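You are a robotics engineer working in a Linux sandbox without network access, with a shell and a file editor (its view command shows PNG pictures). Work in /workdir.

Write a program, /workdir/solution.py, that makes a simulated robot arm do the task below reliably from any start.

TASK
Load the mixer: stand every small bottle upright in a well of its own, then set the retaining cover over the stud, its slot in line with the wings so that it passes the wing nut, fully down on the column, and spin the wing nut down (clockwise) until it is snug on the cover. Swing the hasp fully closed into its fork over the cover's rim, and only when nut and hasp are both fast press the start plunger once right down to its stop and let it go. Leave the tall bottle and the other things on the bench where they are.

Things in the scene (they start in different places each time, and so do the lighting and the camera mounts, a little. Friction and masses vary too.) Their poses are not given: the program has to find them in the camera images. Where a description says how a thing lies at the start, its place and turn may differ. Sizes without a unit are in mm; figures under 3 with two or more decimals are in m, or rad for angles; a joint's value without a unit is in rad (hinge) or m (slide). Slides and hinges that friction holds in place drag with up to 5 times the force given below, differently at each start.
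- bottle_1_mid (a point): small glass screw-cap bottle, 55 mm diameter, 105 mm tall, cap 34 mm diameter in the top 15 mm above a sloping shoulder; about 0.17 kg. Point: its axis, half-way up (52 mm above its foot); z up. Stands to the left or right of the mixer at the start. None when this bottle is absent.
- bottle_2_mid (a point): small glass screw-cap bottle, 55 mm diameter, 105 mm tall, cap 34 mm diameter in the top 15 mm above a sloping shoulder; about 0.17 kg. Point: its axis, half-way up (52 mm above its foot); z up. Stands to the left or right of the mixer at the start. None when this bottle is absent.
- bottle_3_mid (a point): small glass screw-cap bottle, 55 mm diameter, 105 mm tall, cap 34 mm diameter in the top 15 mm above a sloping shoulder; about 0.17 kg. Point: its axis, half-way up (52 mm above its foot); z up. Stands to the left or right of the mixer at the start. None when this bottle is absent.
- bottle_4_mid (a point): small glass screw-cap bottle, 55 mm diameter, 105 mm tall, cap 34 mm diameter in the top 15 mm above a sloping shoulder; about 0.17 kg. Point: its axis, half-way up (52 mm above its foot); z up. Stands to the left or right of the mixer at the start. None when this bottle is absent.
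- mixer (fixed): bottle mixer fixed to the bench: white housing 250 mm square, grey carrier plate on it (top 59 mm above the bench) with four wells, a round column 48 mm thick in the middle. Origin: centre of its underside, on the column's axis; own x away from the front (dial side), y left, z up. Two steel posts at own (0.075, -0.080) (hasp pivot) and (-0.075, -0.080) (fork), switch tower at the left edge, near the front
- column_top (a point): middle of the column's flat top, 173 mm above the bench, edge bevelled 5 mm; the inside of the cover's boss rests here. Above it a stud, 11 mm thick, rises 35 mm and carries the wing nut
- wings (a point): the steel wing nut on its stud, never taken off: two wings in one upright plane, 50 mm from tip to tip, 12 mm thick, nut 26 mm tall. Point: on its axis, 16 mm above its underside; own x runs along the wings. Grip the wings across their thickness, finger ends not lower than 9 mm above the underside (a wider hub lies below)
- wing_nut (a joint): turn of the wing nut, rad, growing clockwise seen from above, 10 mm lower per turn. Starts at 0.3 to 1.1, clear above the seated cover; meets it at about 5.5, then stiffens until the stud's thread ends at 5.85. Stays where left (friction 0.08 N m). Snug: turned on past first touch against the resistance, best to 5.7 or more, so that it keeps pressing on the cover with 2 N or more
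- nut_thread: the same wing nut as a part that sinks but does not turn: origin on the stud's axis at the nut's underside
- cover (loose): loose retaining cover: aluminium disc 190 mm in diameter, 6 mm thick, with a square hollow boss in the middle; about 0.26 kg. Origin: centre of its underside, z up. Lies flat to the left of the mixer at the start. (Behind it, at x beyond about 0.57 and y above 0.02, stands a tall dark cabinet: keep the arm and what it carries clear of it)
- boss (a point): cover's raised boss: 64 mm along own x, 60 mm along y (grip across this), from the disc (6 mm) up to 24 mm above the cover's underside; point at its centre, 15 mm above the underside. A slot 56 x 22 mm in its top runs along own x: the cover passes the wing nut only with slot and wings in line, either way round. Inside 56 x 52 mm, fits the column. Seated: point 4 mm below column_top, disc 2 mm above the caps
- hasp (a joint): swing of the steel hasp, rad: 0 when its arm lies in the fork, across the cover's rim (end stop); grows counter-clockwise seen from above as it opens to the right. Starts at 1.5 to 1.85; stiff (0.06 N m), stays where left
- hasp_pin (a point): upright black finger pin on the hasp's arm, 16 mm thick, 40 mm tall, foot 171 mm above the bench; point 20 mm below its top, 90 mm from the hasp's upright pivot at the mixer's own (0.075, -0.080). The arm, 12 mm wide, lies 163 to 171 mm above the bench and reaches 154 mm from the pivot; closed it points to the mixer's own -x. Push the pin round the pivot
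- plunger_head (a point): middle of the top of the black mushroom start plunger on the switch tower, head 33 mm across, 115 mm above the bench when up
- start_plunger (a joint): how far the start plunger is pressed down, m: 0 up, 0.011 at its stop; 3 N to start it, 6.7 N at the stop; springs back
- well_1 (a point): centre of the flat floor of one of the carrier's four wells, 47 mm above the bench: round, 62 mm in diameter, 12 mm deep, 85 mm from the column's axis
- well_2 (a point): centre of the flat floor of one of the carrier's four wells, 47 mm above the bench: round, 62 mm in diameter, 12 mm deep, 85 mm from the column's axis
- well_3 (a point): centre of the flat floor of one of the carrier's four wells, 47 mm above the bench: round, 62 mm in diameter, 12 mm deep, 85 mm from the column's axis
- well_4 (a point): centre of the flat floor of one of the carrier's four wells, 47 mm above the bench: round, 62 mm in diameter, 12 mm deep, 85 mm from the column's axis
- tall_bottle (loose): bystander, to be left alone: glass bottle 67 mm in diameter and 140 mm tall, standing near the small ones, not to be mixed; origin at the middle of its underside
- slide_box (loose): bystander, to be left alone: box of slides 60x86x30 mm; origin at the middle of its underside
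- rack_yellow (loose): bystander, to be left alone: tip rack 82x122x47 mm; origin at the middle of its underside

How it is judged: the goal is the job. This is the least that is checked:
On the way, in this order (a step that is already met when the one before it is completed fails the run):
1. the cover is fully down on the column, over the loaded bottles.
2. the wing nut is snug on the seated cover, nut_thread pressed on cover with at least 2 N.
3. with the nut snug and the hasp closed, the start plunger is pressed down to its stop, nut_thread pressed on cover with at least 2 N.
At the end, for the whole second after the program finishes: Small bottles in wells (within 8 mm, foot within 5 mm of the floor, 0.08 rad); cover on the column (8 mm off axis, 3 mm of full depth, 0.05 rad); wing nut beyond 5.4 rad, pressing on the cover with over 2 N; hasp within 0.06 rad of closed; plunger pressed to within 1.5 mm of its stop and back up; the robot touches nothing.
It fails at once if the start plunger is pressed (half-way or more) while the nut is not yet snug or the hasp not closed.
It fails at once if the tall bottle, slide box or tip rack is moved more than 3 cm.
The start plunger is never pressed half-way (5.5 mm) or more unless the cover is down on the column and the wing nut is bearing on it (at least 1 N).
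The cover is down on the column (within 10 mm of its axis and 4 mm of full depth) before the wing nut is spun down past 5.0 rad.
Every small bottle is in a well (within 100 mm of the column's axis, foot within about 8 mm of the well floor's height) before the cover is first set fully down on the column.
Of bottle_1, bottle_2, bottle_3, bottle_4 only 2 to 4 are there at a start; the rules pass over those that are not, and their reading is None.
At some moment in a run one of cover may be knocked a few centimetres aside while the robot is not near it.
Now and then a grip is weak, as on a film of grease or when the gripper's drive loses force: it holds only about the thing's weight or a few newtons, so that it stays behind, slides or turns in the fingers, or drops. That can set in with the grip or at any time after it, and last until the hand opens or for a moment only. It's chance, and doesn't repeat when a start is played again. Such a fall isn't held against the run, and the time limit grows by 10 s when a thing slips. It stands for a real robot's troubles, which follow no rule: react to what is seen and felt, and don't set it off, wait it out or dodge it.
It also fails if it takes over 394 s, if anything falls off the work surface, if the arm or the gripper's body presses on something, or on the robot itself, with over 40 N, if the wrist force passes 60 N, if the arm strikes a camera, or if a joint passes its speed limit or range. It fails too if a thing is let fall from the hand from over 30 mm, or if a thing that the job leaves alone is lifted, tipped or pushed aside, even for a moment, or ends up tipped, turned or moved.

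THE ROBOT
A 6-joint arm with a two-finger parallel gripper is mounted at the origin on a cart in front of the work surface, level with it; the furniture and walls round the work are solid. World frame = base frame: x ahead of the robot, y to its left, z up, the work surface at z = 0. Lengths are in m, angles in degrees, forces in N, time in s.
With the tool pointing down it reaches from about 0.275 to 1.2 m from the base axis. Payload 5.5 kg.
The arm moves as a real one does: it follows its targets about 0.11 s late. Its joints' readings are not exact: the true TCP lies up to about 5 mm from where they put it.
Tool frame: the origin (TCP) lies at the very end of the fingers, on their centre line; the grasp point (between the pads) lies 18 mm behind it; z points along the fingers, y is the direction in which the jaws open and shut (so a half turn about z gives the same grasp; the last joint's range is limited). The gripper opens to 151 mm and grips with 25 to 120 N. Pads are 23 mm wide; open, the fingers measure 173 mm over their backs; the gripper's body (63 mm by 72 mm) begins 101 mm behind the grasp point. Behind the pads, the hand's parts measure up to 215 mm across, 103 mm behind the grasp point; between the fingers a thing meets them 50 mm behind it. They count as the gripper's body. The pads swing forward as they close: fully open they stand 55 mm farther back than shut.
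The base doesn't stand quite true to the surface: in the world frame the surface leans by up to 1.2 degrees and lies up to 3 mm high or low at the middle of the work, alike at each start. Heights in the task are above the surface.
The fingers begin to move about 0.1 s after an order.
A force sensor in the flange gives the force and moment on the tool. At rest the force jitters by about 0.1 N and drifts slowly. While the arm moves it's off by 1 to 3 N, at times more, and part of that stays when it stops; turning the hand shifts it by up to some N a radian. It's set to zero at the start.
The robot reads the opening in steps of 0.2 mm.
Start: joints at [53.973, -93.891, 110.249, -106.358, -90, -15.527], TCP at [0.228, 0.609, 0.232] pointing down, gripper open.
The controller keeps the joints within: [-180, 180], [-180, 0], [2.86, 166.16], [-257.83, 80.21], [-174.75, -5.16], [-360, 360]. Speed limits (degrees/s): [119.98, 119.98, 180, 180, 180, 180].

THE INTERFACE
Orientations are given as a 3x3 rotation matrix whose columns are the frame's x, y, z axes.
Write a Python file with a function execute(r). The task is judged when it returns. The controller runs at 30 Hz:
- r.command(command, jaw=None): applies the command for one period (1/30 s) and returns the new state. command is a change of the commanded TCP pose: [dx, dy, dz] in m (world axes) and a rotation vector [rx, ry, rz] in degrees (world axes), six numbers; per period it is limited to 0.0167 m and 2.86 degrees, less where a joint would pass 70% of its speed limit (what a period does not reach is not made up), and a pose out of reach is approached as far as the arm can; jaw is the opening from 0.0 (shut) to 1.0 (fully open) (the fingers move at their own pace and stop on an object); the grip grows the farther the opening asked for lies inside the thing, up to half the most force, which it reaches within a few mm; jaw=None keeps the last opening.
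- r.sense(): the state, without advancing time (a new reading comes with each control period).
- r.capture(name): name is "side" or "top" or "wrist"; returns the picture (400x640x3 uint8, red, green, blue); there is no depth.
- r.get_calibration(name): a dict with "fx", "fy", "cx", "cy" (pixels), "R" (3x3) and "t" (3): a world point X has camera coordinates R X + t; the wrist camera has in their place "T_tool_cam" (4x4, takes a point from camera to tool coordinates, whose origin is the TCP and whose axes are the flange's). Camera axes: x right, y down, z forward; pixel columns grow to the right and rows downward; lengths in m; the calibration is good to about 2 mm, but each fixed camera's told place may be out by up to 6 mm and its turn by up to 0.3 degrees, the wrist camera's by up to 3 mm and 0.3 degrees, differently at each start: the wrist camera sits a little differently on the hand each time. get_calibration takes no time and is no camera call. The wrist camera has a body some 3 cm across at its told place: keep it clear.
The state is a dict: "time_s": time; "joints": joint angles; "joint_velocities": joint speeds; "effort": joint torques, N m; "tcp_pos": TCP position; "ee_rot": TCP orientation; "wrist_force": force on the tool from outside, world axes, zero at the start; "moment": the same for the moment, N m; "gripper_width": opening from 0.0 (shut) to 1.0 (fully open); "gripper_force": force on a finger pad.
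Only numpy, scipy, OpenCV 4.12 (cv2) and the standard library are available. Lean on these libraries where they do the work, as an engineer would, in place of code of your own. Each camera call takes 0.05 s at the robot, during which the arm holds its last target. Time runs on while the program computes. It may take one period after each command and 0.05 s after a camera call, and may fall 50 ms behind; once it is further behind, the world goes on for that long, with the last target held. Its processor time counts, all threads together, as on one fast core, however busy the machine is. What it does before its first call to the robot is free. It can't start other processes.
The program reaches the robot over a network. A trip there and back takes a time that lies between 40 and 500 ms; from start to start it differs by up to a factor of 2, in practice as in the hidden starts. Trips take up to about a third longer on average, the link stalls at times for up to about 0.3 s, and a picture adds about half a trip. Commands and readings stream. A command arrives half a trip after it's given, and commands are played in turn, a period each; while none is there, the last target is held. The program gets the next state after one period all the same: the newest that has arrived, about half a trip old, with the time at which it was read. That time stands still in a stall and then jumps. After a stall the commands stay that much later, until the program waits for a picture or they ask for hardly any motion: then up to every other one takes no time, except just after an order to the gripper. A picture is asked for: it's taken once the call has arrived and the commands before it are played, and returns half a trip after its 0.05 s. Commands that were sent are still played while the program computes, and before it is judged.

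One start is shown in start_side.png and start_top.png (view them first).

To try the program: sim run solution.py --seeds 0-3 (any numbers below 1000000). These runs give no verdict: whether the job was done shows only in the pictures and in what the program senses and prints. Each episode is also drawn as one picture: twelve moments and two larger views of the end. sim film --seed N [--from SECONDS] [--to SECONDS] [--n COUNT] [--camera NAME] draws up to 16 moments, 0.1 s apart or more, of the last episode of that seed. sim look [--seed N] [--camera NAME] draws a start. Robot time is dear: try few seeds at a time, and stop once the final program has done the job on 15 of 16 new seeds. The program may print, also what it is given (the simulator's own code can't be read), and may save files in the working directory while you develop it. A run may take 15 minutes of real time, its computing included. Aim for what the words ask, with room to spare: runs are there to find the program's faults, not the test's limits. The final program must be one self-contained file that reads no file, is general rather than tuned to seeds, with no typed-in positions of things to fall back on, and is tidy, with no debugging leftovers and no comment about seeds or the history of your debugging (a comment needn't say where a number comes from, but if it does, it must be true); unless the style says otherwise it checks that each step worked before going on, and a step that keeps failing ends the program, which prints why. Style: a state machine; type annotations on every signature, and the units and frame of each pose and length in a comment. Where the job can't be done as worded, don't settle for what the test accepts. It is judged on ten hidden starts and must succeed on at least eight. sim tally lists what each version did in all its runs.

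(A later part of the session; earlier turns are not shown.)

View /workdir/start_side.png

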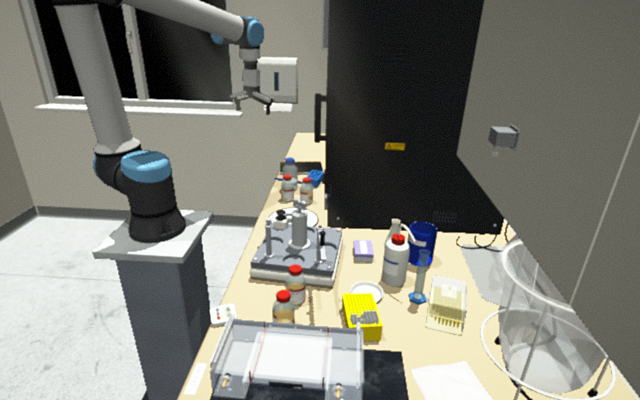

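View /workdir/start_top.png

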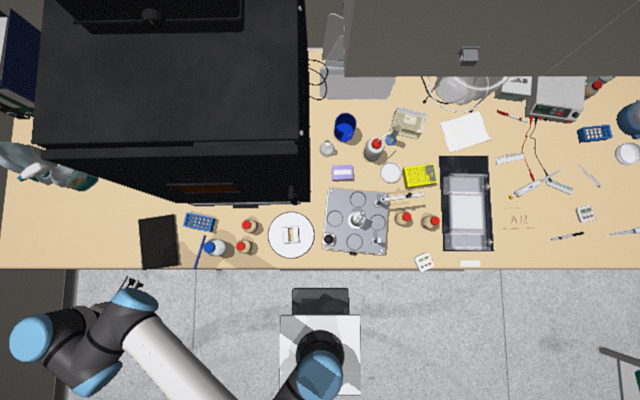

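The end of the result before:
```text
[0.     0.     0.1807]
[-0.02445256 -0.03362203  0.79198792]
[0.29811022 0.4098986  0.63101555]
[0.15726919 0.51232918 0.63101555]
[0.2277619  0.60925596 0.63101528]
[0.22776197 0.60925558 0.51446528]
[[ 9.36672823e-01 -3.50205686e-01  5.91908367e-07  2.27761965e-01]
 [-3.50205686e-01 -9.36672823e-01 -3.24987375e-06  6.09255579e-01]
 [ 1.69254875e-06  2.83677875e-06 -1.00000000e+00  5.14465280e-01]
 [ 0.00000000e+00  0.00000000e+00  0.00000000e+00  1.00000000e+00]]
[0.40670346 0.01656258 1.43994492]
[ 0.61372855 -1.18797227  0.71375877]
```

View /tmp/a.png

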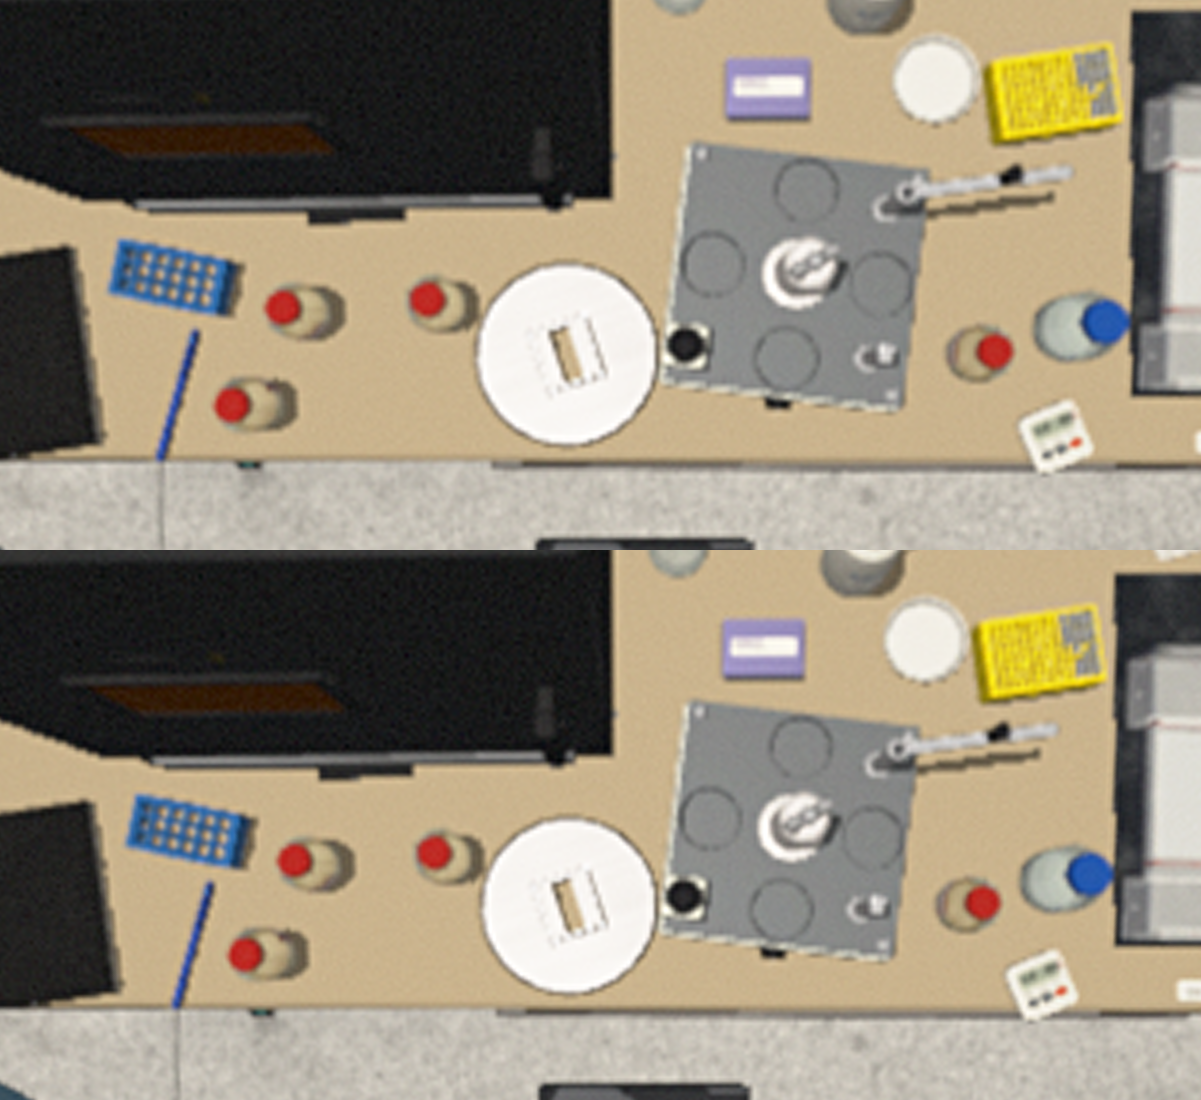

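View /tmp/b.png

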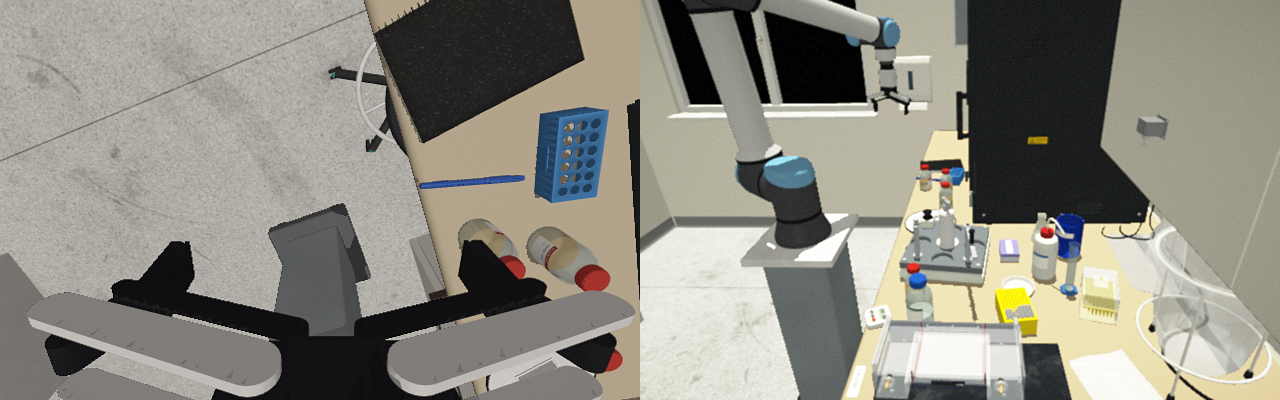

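```bash
cd /workdir; cat > dev/lib.txt <<'E'
import numpy as np, cv2, pickle, time
from scipy.spatial.transform import Rotation as Rot
def Rd(y):
    y=np.radians(y);c,s=np.cos(y),np.sin(y);return np.array([[c,s,0],[s,-c,0],[0,0,-1.]])
class A:
    def __init__(s,r):
        s.r=r;s.s=r.sense();s.p=s.s['tcp_pos'].copy();R=s.s['ee_rot'];s.y=np.degrees(np.arctan2(R[1,0],R[0,0]));s.log=[];s.shots=[]
    def step(s,dp=(0,0,0),dy=0,jaw=None):
        s.s=s.r.command([*dp,0,0,dy],jaw);s.p=s.p+dp;s.y+=dy;s.log.append((s.p.copy(),s.y,s.s))
    def go(s,p,y=None,v=.25,jaw=None):
        y=s.y if y is None else y
        d=np.array(p)-s.p;dy=y-s.y
        T=max(1.5*np.linalg.norm(d)/v,1.5*abs(dy)/75,.4);n=int(T*30)+1
        t=np.linspace(0,1,n+1);u=np.diff(t*t*(3-2*t))
        for k in u:s.step(d*k,dy*k,jaw)
    def wait(s,T,jaw=None):
        for i in range(int(T*30)):s.step(jaw=jaw)
    def shot(s,n='wrist'):
        s.wait(.4);im=s.r.capture(n);st=s.r.sense();s.shots.append((n,im,st,s.r.get_calibration(n)))
        print(n,round(st['time_s'],2),(st['tcp_pos']-s.p).round(5),st['wrist_force'].round(2),st['gripper_width'])
    def save(s,f):pickle.dump((s.log,s.shots),open('/workdir/dev/'+f,'wb'))
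E
cat dev/lib.txt - > dev/p1.py <<'E'
def execute(r):
    a=A(r);a.shot('top');a.shot('side')
    a.go([.33,.35,.30],180);a.shot()
    a.go([.49,.215,.2],180,jaw=.4);a.shot()
    a.go([.447,.088,.2],180,jaw=.55);a.shot()
    a.go([.447,.088,.1],180);a.shot()
    a.go([.447,.088,.3],180)
    a.go([.50,-.147,.3],180,jaw=1);a.shot()
    a.go([.524,-.147,.24],180);a.shot()
    a.go([.524,-.147,.24],270);a.shot()
    a.go([.524,-.147,.24],180,jaw=0);a.wait(1);a.shot()
    a.go([.524,-.147,.24],90,jaw=.3);a.shot()
    a.go([.524,-.147,.24],0,jaw=1);a.shot()
    a.shot('side');a.shot('top')
    a.save('p1.pkl')
E
sim run dev/p1.py --seeds 0; python3 -c "
import pickle,cv2,numpy as np
l,s=pickle.load(open('dev/p1.pkl','rb'))
ims=[x[1][...,::-1] for x in s[2:]]
cv2.imwrite('/tmp/a.png',np.vstack([np.hstack(ims[i:i+3]) for i in range(0,12,3)]))"
```

View /tmp/a.png

```text
seed 0: ran (28.02 s, 0.05 s of it while the program computed)
  peaks (forces smoothed over 0.04 s; joint_speed as a share of its limit): {'wrist_N': 2.11, 'joint_speed': 0.52}
  printed:
    top 0.61 [-0.e+00  1.e-05  1.e-05] [0.09 0.01 0.12] 0.9994827586206897
    side 1.32 [0. 0. 0.] [ 0.01 -0.1  -0.08] 0.9994827586206897
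    wrist 4.29 [0. 0. 0.] [-10.87  -9.81  -0.16] 0.9994827586206897
    wrist 6.43 [0. 0. 0.] [-10.73  -9.85  -0.05] 0.4000862068965518
    wrist 7.98 [0.e+00 0.e+00 1.e-05] [-10.09  -9.79  -0.35] 0.5495689655172414
    wrist 9.29 [0. 0. 0.] [-10.64 -10.44   0.11] 0.5495689655172414
    wrist 12.72 [0. 0. 0.] [-10.73  -9.64   0.11] 0.9994827586206897
    wrist 13.88 [1.e-05 0.e+00 0.e+00] [-10.7  -10.18   0.23] 0.9994827586206897
    wrist 16.4 [0.e+00 1.e-05 1.e-05] [ -0.44 -17.32   0.07] 0.9994827586206897
    wrist 19.96 [ 0.e+00  1.e-05 -0.e+00] [-10.54 -10.08   0.41] 0.0
    wrist 22.61 [-0.  0.  0.] [-3.58  0.35  0.19] 0.30043103448275865
    wrist 25.16 [0.e+00 1.e-05 0.e+00] [ 6.96 -7.3   0.12] 0.9994827586206897
    side 25.88 [0. 0. 0.] [ 7.   -7.12  0.03] 0.9994827586206897
    top 26.58 [0.e+00 1.e-05 0.e+00] [ 6.76 -7.11  0.03] 0.9994827586206897
seed 0 drawn, picture: /workdir/pics/film_2_0.png
1 run
```

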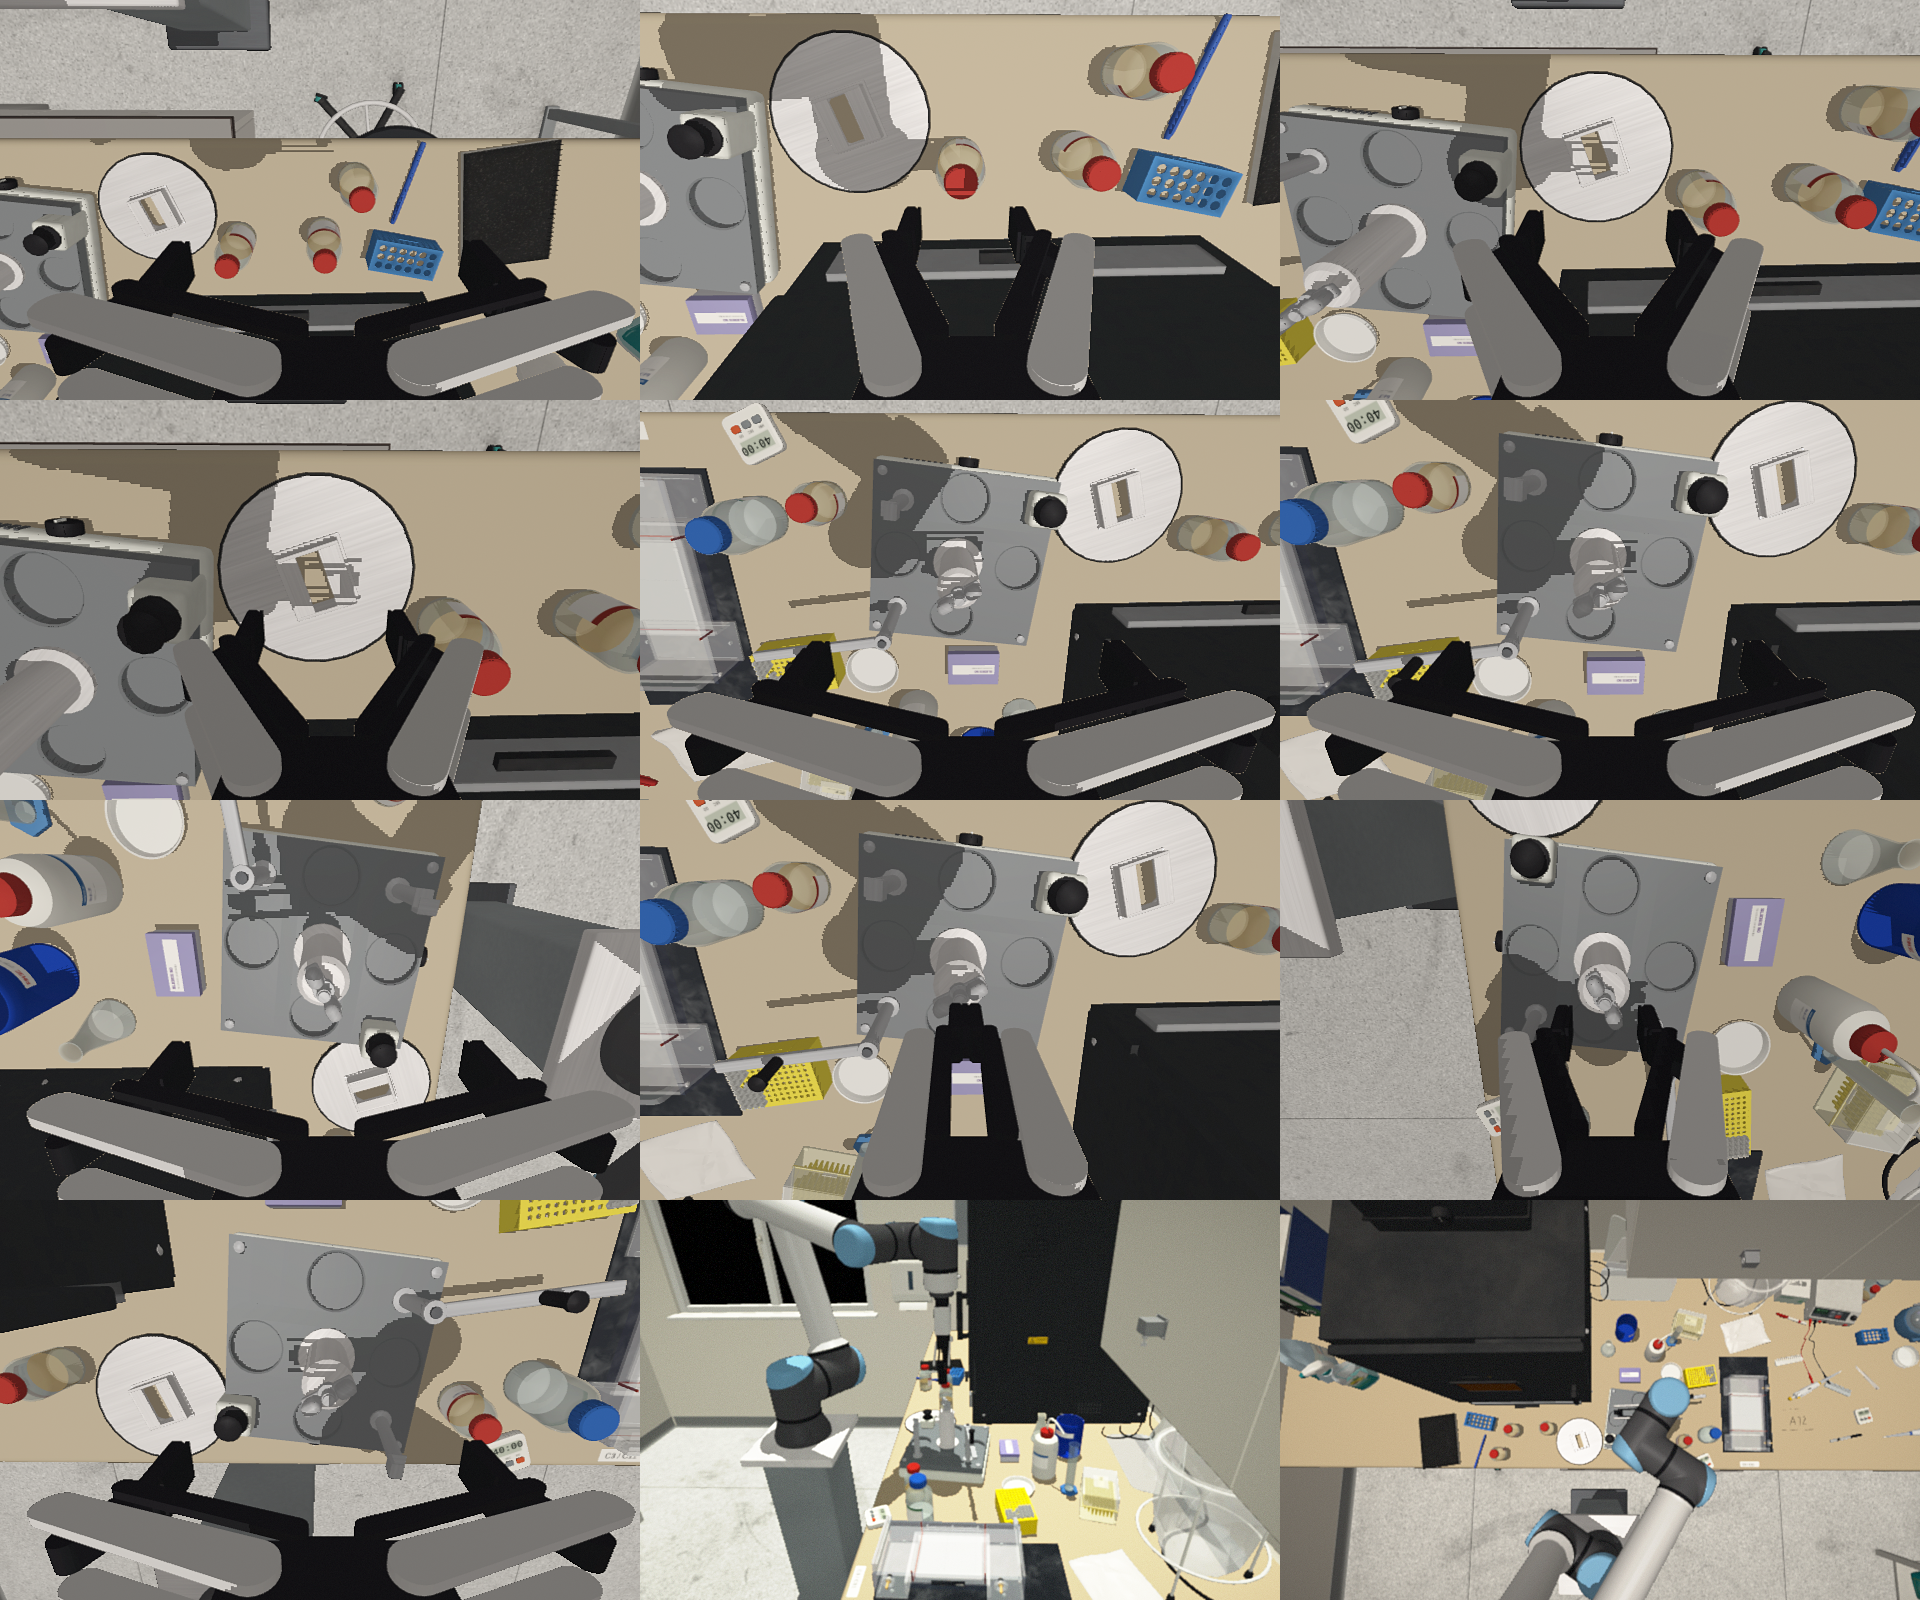

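```bash
cd /workdir; python3 -c "
import pickle,cv2,numpy as np
l,s=pickle.load(open('dev/p1.pkl','rb'))
z=lambda i,x,y,w=75:cv2.resize(s[i][1][y-w:y+w,x-w:x+w,::-1],(600,600),interpolation=cv2.INTER_CUBIC)
cv2.imwrite('/tmp/a.png',np.vstack([np.hstack([z(7,320,180),z(8,320,175),z(10,320,180)]),np.hstack([z(11,320,180),z(4,75,280),z(5,315,170)]),np.hstack([z(7,500,90),z(11,400,240),z(3,320,170)])]))
for p,y,st in l[180:290:3]:print(round(st['time_s'],2),(st['tcp_pos']-p).round(4),st['wrist_force'].round(1),st['moment'].round(2),round(st['gripper_width'],3))
for x in s:print(x[2]['moment'].round(3))
"
```

View /tmp/a.png

```text
7.22 [0.0153 0.0446 0.0001] [-10.4 -10.2  -0.1] [-0.44  0.39 -0.05] 0.55
7.33 [0.0082 0.0237 0.0001] [-10.4 -11.3  -0.1] [-0.54  0.43 -0.07] 0.55
7.43 [0.0031 0.0089 0.0001] [-11.  -11.1   0. ] [-0.62  0.45 -0.06] 0.55
7.53 [0.0006 0.0016 0.    ] [-10.6 -10.7  -0.1] [-0.55  0.43 -0.06] 0.55
7.62 [0.0001 0.0002 0.    ] [-10.5 -10.   -0.5] [-0.38  0.38 -0.07] 0.55
8.04 [-0.      0.      0.0034] [-10.3  -9.6  -0.2] [-0.36  0.37 -0.07] 0.55
8.15 [-0.      0.      0.0189] [-10.2  -9.6  -0.1] [-0.34  0.37 -0.06] 0.55
8.24 [ 0.0001 -0.      0.0414] [-10.4  -9.8   1.2] [-0.36  0.38 -0.05] 0.55
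8.35 [ 0.0005 -0.0001  0.059 ] [-11.2 -11.1   2.6] [-0.37  0.38 -0.08] 0.55
8.45 [ 0.0006 -0.0001  0.063 ] [-11.5 -10.3   1.8] [-0.36  0.36 -0.07] 0.55
8.54 [ 0.0005 -0.0001  0.0536] [-10.5 -10.1   0.1] [-0.36  0.38 -0.08] 0.55
8.66 [0.     0.     0.0272] [-10.7 -11.9  -2.1] [-0.36  0.41 -0.06] 0.55
8.74 [-0.0002  0.      0.0122] [ -9.7 -10.2  -0.9] [-0.36  0.36 -0.08] 0.55
8.85 [-0.0005  0.0001  0.0016] [-11.   -9.9  -1.8] [-0.39  0.39 -0.08] 0.55
8.94 [-0.0003  0.0001  0.0001] [-10.7 -10.4  -0.1] [-0.36  0.37 -0.07] 0.55
9.36 [ 0.      0.     -0.0017] [-10.8 -10.3   0.2] [-0.37  0.37 -0.08] 0.55
9.45 [ 0.    0.   -0.01] [-10.7 -10.4   0.1] [-0.38  0.38 -0.06] 0.55
9.54 [-0.      0.     -0.0239] [-10.7 -10.4  -0.2] [-0.39  0.36 -0.07] 0.55
9.67 [-0.0001  0.     -0.0397] [-10.5 -10.9  -0.4] [-0.39  0.35 -0.06] 0.55
9.76 [-0.0003  0.0001 -0.0555] [-10.2 -10.3  -1.5] [-0.37  0.37 -0.06] 0.55
9.88 [-0.0002  0.     -0.0637] [-10.9 -10.1  -0.9] [-0.39  0.36 -0.07] 0.55
9.97 [-0.0001  0.     -0.0714] [-12.1  -9.7  -1.9] [-0.38  0.37 -0.07] 0.55
10.06 [ 0.     -0.     -0.0756] [-10.1  -9.   -0.6] [-0.37  0.36 -0.06] 0.55
10.17 [ 0.0001 -0.     -0.0721] [-11.1  -9.   -0.9] [-0.36  0.35 -0.07] 0.55
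10.28 [ 0.0002 -0.     -0.0644] [-11.6 -10.9  -0.1] [-0.37  0.36 -0.06] 0.55
10.38 [ 0.0002 -0.     -0.0549] [-10.5 -10.6  -0.5] [-0.34  0.35 -0.06] 0.55
10.46 [ 0.0003 -0.     -0.045 ] [-10.2 -10.   -0.5] [-0.36  0.36 -0.07] 0.55
10.57 [ 0.0002  0.0003 -0.0261] [-10.4 -10.8   0.7] [-0.37  0.35 -0.07] 0.55
10.67 [-0.001   0.0054 -0.0117] [ -9.8 -10.7   1.8] [-0.35  0.37 -0.06] 0.55
10.76 [-0.0033  0.0159 -0.0034] [-11.2 -10.8   1.7] [-0.37  0.38 -0.08] 0.55
10.87 [-0.0066  0.0301 -0.0002] [-11.1  -9.5   0.4] [-0.22  0.43 -0.08] 0.567
10.96 [-0.01    0.0445  0.0001] [-10.2  -9.   -0.2] [-0.18  0.42 -0.06] 0.662
11.05 [-0.0129  0.0573  0.    ] [-9.9 -8.9  0.4] [-0.19  0.42 -0.08] 0.759
11.16 [-0.0146  0.0653  0.    ] [-11.6  -8.5  -0.7] [-0.24  0.4  -0.07] 0.872
11.24 [-0.0167  0.0746  0.    ] [-10.9  -8.9  -0.2] [-0.27  0.39 -0.06] 0.944
11.37 [-0.0162  0.0728  0.0001] [-11.  -10.3   0. ] [-0.31  0.38 -0.07] 0.999
11.46 [-0.0167  0.0751  0.    ] [-10.  -10.4  -1. ] [-0.32  0.38 -0.07] 0.999
[-0.008  0.005  0.   ]
[-0.006 -0.002  0.002]
[-0.348  0.37  -0.061]
[-0.346  0.38  -0.065]
[-0.356  0.369 -0.061]
[-0.38   0.364 -0.072]
[-0.357  0.389 -0.069]
[-0.369  0.387 -0.069]
[-0.613  0.023 -0.16 ]
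[-0.36   0.372 -0.069]
[-0.016  0.134  0.006]
[-0.266 -0.212 -0.082]
[-0.27  -0.218 -0.085]
[-0.271 -0.217 -0.087]
```

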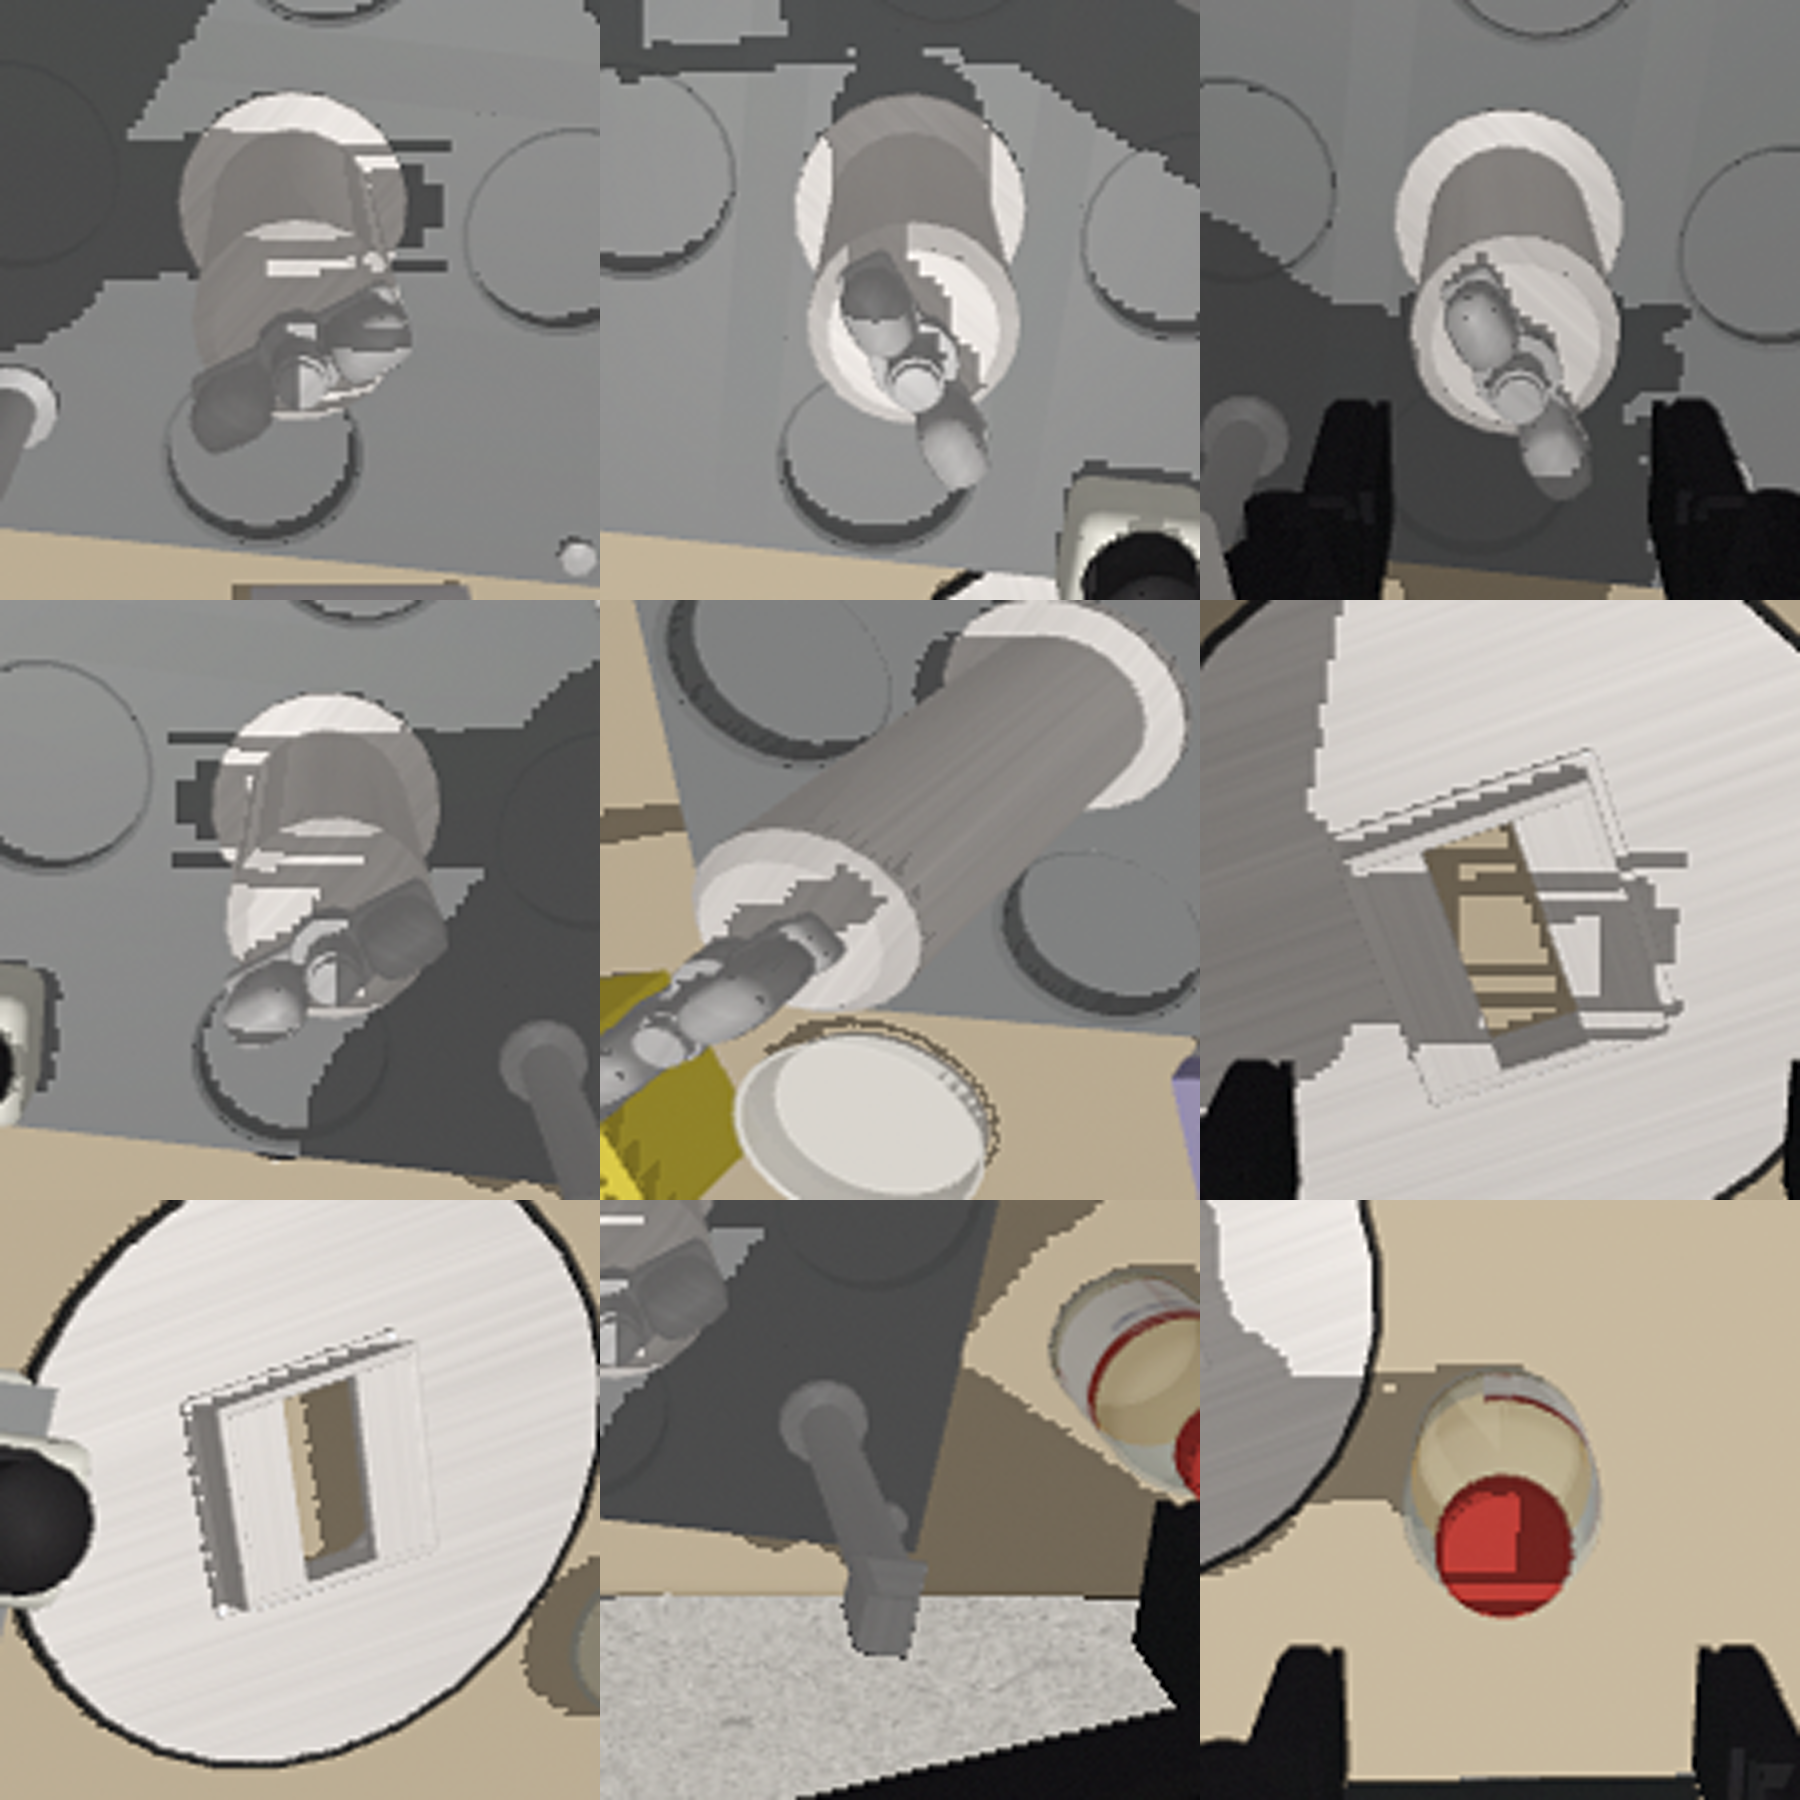

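```bash
cd /workdir; cat > dev/b.py <<'E'
import pickle,cv2,numpy as np
from scipy.spatial.transform import Rotation as Rot
l,s=pickle.load(open('dev/p1.pkl','rb'))
def cam(sh):
    T=np.eye(4);T[:3,:3]=sh[2]['ee_rot'];T[:3,3]=sh[2]['tcp_pos'];return np.linalg.inv(T@sh[3]['T_tool_cam'])
def rect(sh,z,res=.0005,h=.15):
    c=sh[3];X,Y=np.meshgrid(np.arange(h,-h,-res),np.arange(h,-h,-res),indexing='ij')
    P=np.stack([X,Y,0*X+z],-1)@Rot.from_euler('z',-6.5,degrees=True).as_matrix().T+[.524,-.147,0]
    T=cam(sh);P=P@T[:3,:3].T+T[:3,3]
    return cv2.remap(sh[1],(c['fx']*P[...,0]/P[...,2]+c['cx']).astype('f'),(c['fy']*P[...,1]/P[...,2]+c['cy']).astype('f'),cv2.INTER_CUBIC)
ims=[rect(s[i],.059)[...,::-1] for i in (6,7,8,9,10,11)]
cv2.imwrite('/tmp/a.png',np.vstack([np.hstack(ims[:3]),np.hstack(ims[3:])]))
E
python3 dev/b.py
```

View /tmp/a.png

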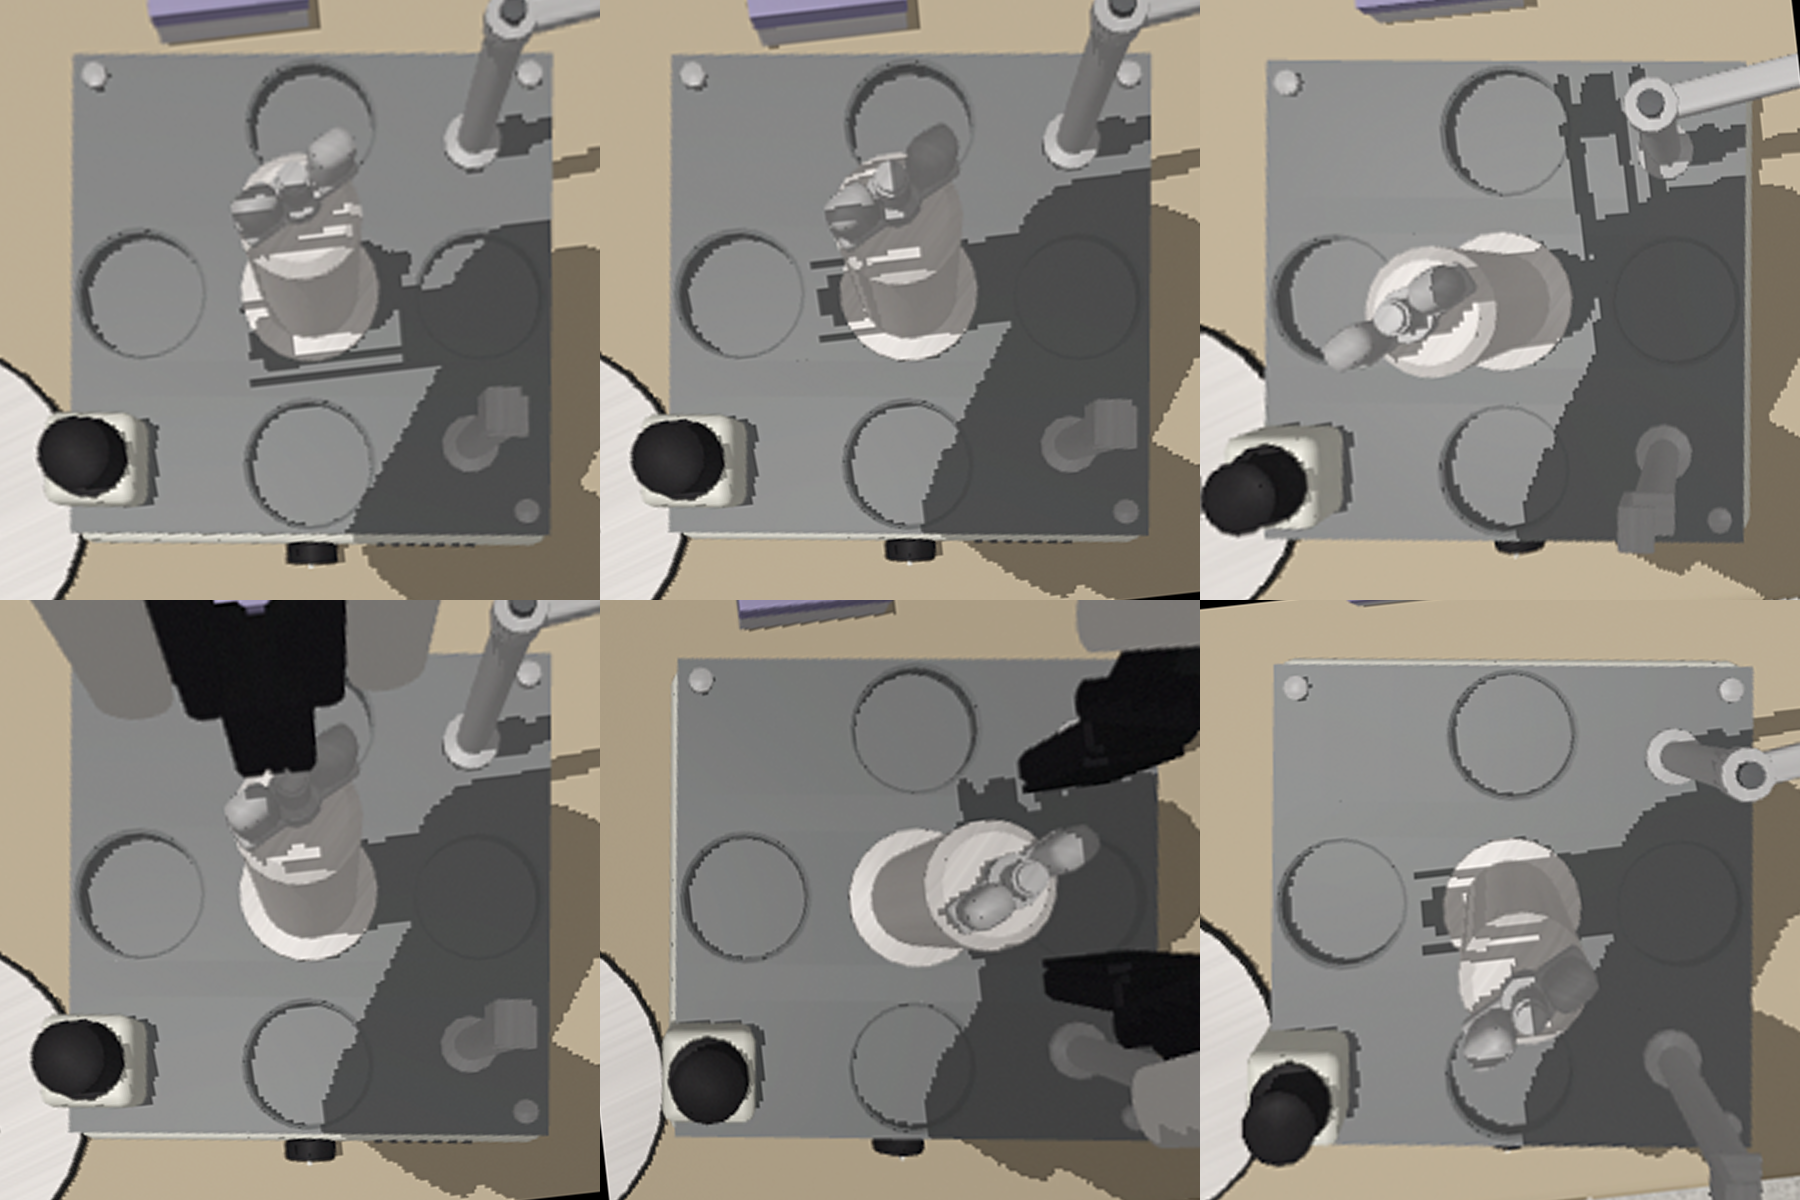

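```bash
cd /workdir; cat > dev/c.py <<'E'
import pickle,cv2,numpy as np
from scipy.spatial.transform import Rotation as Rot
from scipy.optimize import least_squares
l,s=pickle.load(open('dev/p1.pkl','rb'))
def T6(v):
    T=np.eye(4);T[:3,:3]=Rot.from_rotvec(v[3:]).as_matrix();T[:3,3]=v[:3];return T
def circ(x,y,z,r,n=40):
    a=np.arange(n)*2*np.pi/n;N=np.c_[np.cos(a),np.sin(a),0*a];return np.c_[N*r+[x,y,z],N]
def rec(hx,hy,z,n=30):
    t=np.linspace(-.93,.93,n);o=np.ones(n)
    return np.vstack([np.c_[k*hx*o,t*hy,z*o,k*o,0*o,0*o] for k in(1,-1)]+[np.c_[t*hx,k*hy*o,z*o,0*o,k*o,0*o] for k in(1,-1)])
def model(g):
    return [rec(g[0],g[0],.059),np.vstack([circ(.085*np.cos(a),.085*np.sin(a),.059,g[1]) for a in np.arange(4)*np.pi/2]),circ(0,0,g[3],g[2]),circ(0,0,.168,g[4])]
def proj(sh,x,P):
    T=np.eye(4);T[:3,:3]=sh[2]['ee_rot'];T[:3,3]=sh[2]['tcp_pos'];c=sh[3]
    T=np.linalg.inv(T@T6(x[6:12])@c['T_tool_cam'])@T6(x[:6]);P=P@T[:3,:3].T+T[:3,3]
    return P[:,:2]/P[:,2:]*c['fx']*(1+x[12])+[c['cx'],c['cy']]
def snap(sh,x,O,reach):
    p=proj(sh,x,O[:,:3]);t=proj(sh,x,O[:,:3]+1e-4*np.cross([0,0,1],O[:,3:]))-p;n=np.c_[-t[:,1],t[:,0]];n/=np.linalg.norm(n,axis=1)[:,None]
    st=np.arange(-reach-.5,reach+.6,.25);g=(p[:,None]+n[:,None]*st[None,:,None]).astype('f')
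    pr=cv2.remap(cv2.GaussianBlur(sh[1].astype('f'),(0,0),.6),g[...,0],g[...,1],cv2.INTER_CUBIC)
    d=np.linalg.norm(pr[:,4:]-pr[:,:-4],axis=2);st=st[2:-2];k=(d*np.exp(-.5*(st/reach)**2)).argmax(1)
    ok=(d[np.arange(len(k)),k]>8)&(k>0)&(k<len(st)-1)
    return p+n*st[k][:,None],n,ok
def run(ids,sf,sg):
    V=[s[i] for i in ids]
    x0=np.r_[.524,-.151,0,0,0,np.radians(-6.7),np.zeros(7),.12,.031,.0335,.063,.024];x=x0.copy()
    sig=np.r_[[.02]*3,[.03]*3,[.003,.003,1e-5],[.01]*3,sf,1e-6,[sg]*4]
    for reach in (8,5,3,2,2):
        S=[snap(v,x,np.vstack(model(x[13:])),reach) for v in V]
        def res(x):
            O=np.vstack(model(x[13:]))
            return np.concatenate([(((proj(v,x,O[:,:3])-q)*n).sum(1))*ok for v,(q,n,ok) in zip(V,S)]+[.3*(x-x0)/sig])
        x=least_squares(res,x,loss='cauchy',f_scale=reach/5,x_scale=sig).x
    r=res(x)[:-18].reshape(len(V),-1);print(ids,(x*1000).round(2))
    ok=np.array([a[2] for a in S])
    for a,b in((0,120),(120,280),(280,320),(320,360)):print('  ',ok[:,a:b].mean().round(2),np.median(np.abs(r[:,a:b][ok[:,a:b]])).round(2),end='')
    print()
np.set_printoptions(suppress=True,linewidth=200)
run([7,8,10,11],1e-6,.002);run([7,8,10,11],.01,.002);run([6,7,8,9,10,11,4],.01,.002);run([7,11],1e-6,1e-6);run([8,10],1e-6,1e-6);run([7,8,10,11],1e-6,1e-6)
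E
python3 dev/c.py
```

```text
[7, 8, 10, 11] [ 523.62 -152.59    0.11  -10.31    2.99 -118.56    2.58   -1.34    0.     -5.29    1.79   -0.17    0.    120.     29.82   33.83   63.79   23.87]
   0.89 0.02   0.68 0.62   0.86 0.23   0.88 0.22
[7, 8, 10, 11] [ 523.62 -152.58   -5.45  -10.11    2.92 -118.45    4.74   -1.42   -0.     -5.63    0.95   -0.13   14.92  120.     29.9    33.78   64.44   23.98]
   0.89 0.04   0.68 0.63   0.86 0.23   0.86 0.21
[6, 7, 8, 9, 10, 11, 4] [ 523.57 -152.62   -2.1   -10.28    2.76 -124.44    3.41   -1.61   -0.     -7.07    1.16    5.96    5.77  120.     30.07   33.78   64.66   23.9 ]
   0.84 0.05   0.7 0.57   0.85 0.22   0.87 0.24
[7, 11] [ 523.53 -152.59   -0.11  -10.54    3.37 -118.57    2.72   -1.53   -0.     -6.16    1.06   -0.17    0.    120.     31.     33.5    63.     24.  ]
   0.9 0.03   0.63 0.53   0.89 0.26   0.81 0.23
[8, 10] [ 523.62 -152.69   -0.12  -11.5     2.96 -118.      2.89   -1.4    -0.     -5.62   -0.13   -0.11    0.    120.     31.     33.5    63.     24.  ]
   0.88 0.02   0.72 0.5   0.86 0.27   0.95 0.05
[7, 8, 10, 11] [ 523.59 -152.64   -0.1   -11.08    3.19 -118.33    2.81   -1.46   -0.     -5.91    0.45   -0.15    0.    120.     31.     33.5    63.     24.  ]
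   0.89 0.02   0.68 0.51   0.86 0.25   0.88 0.24
```

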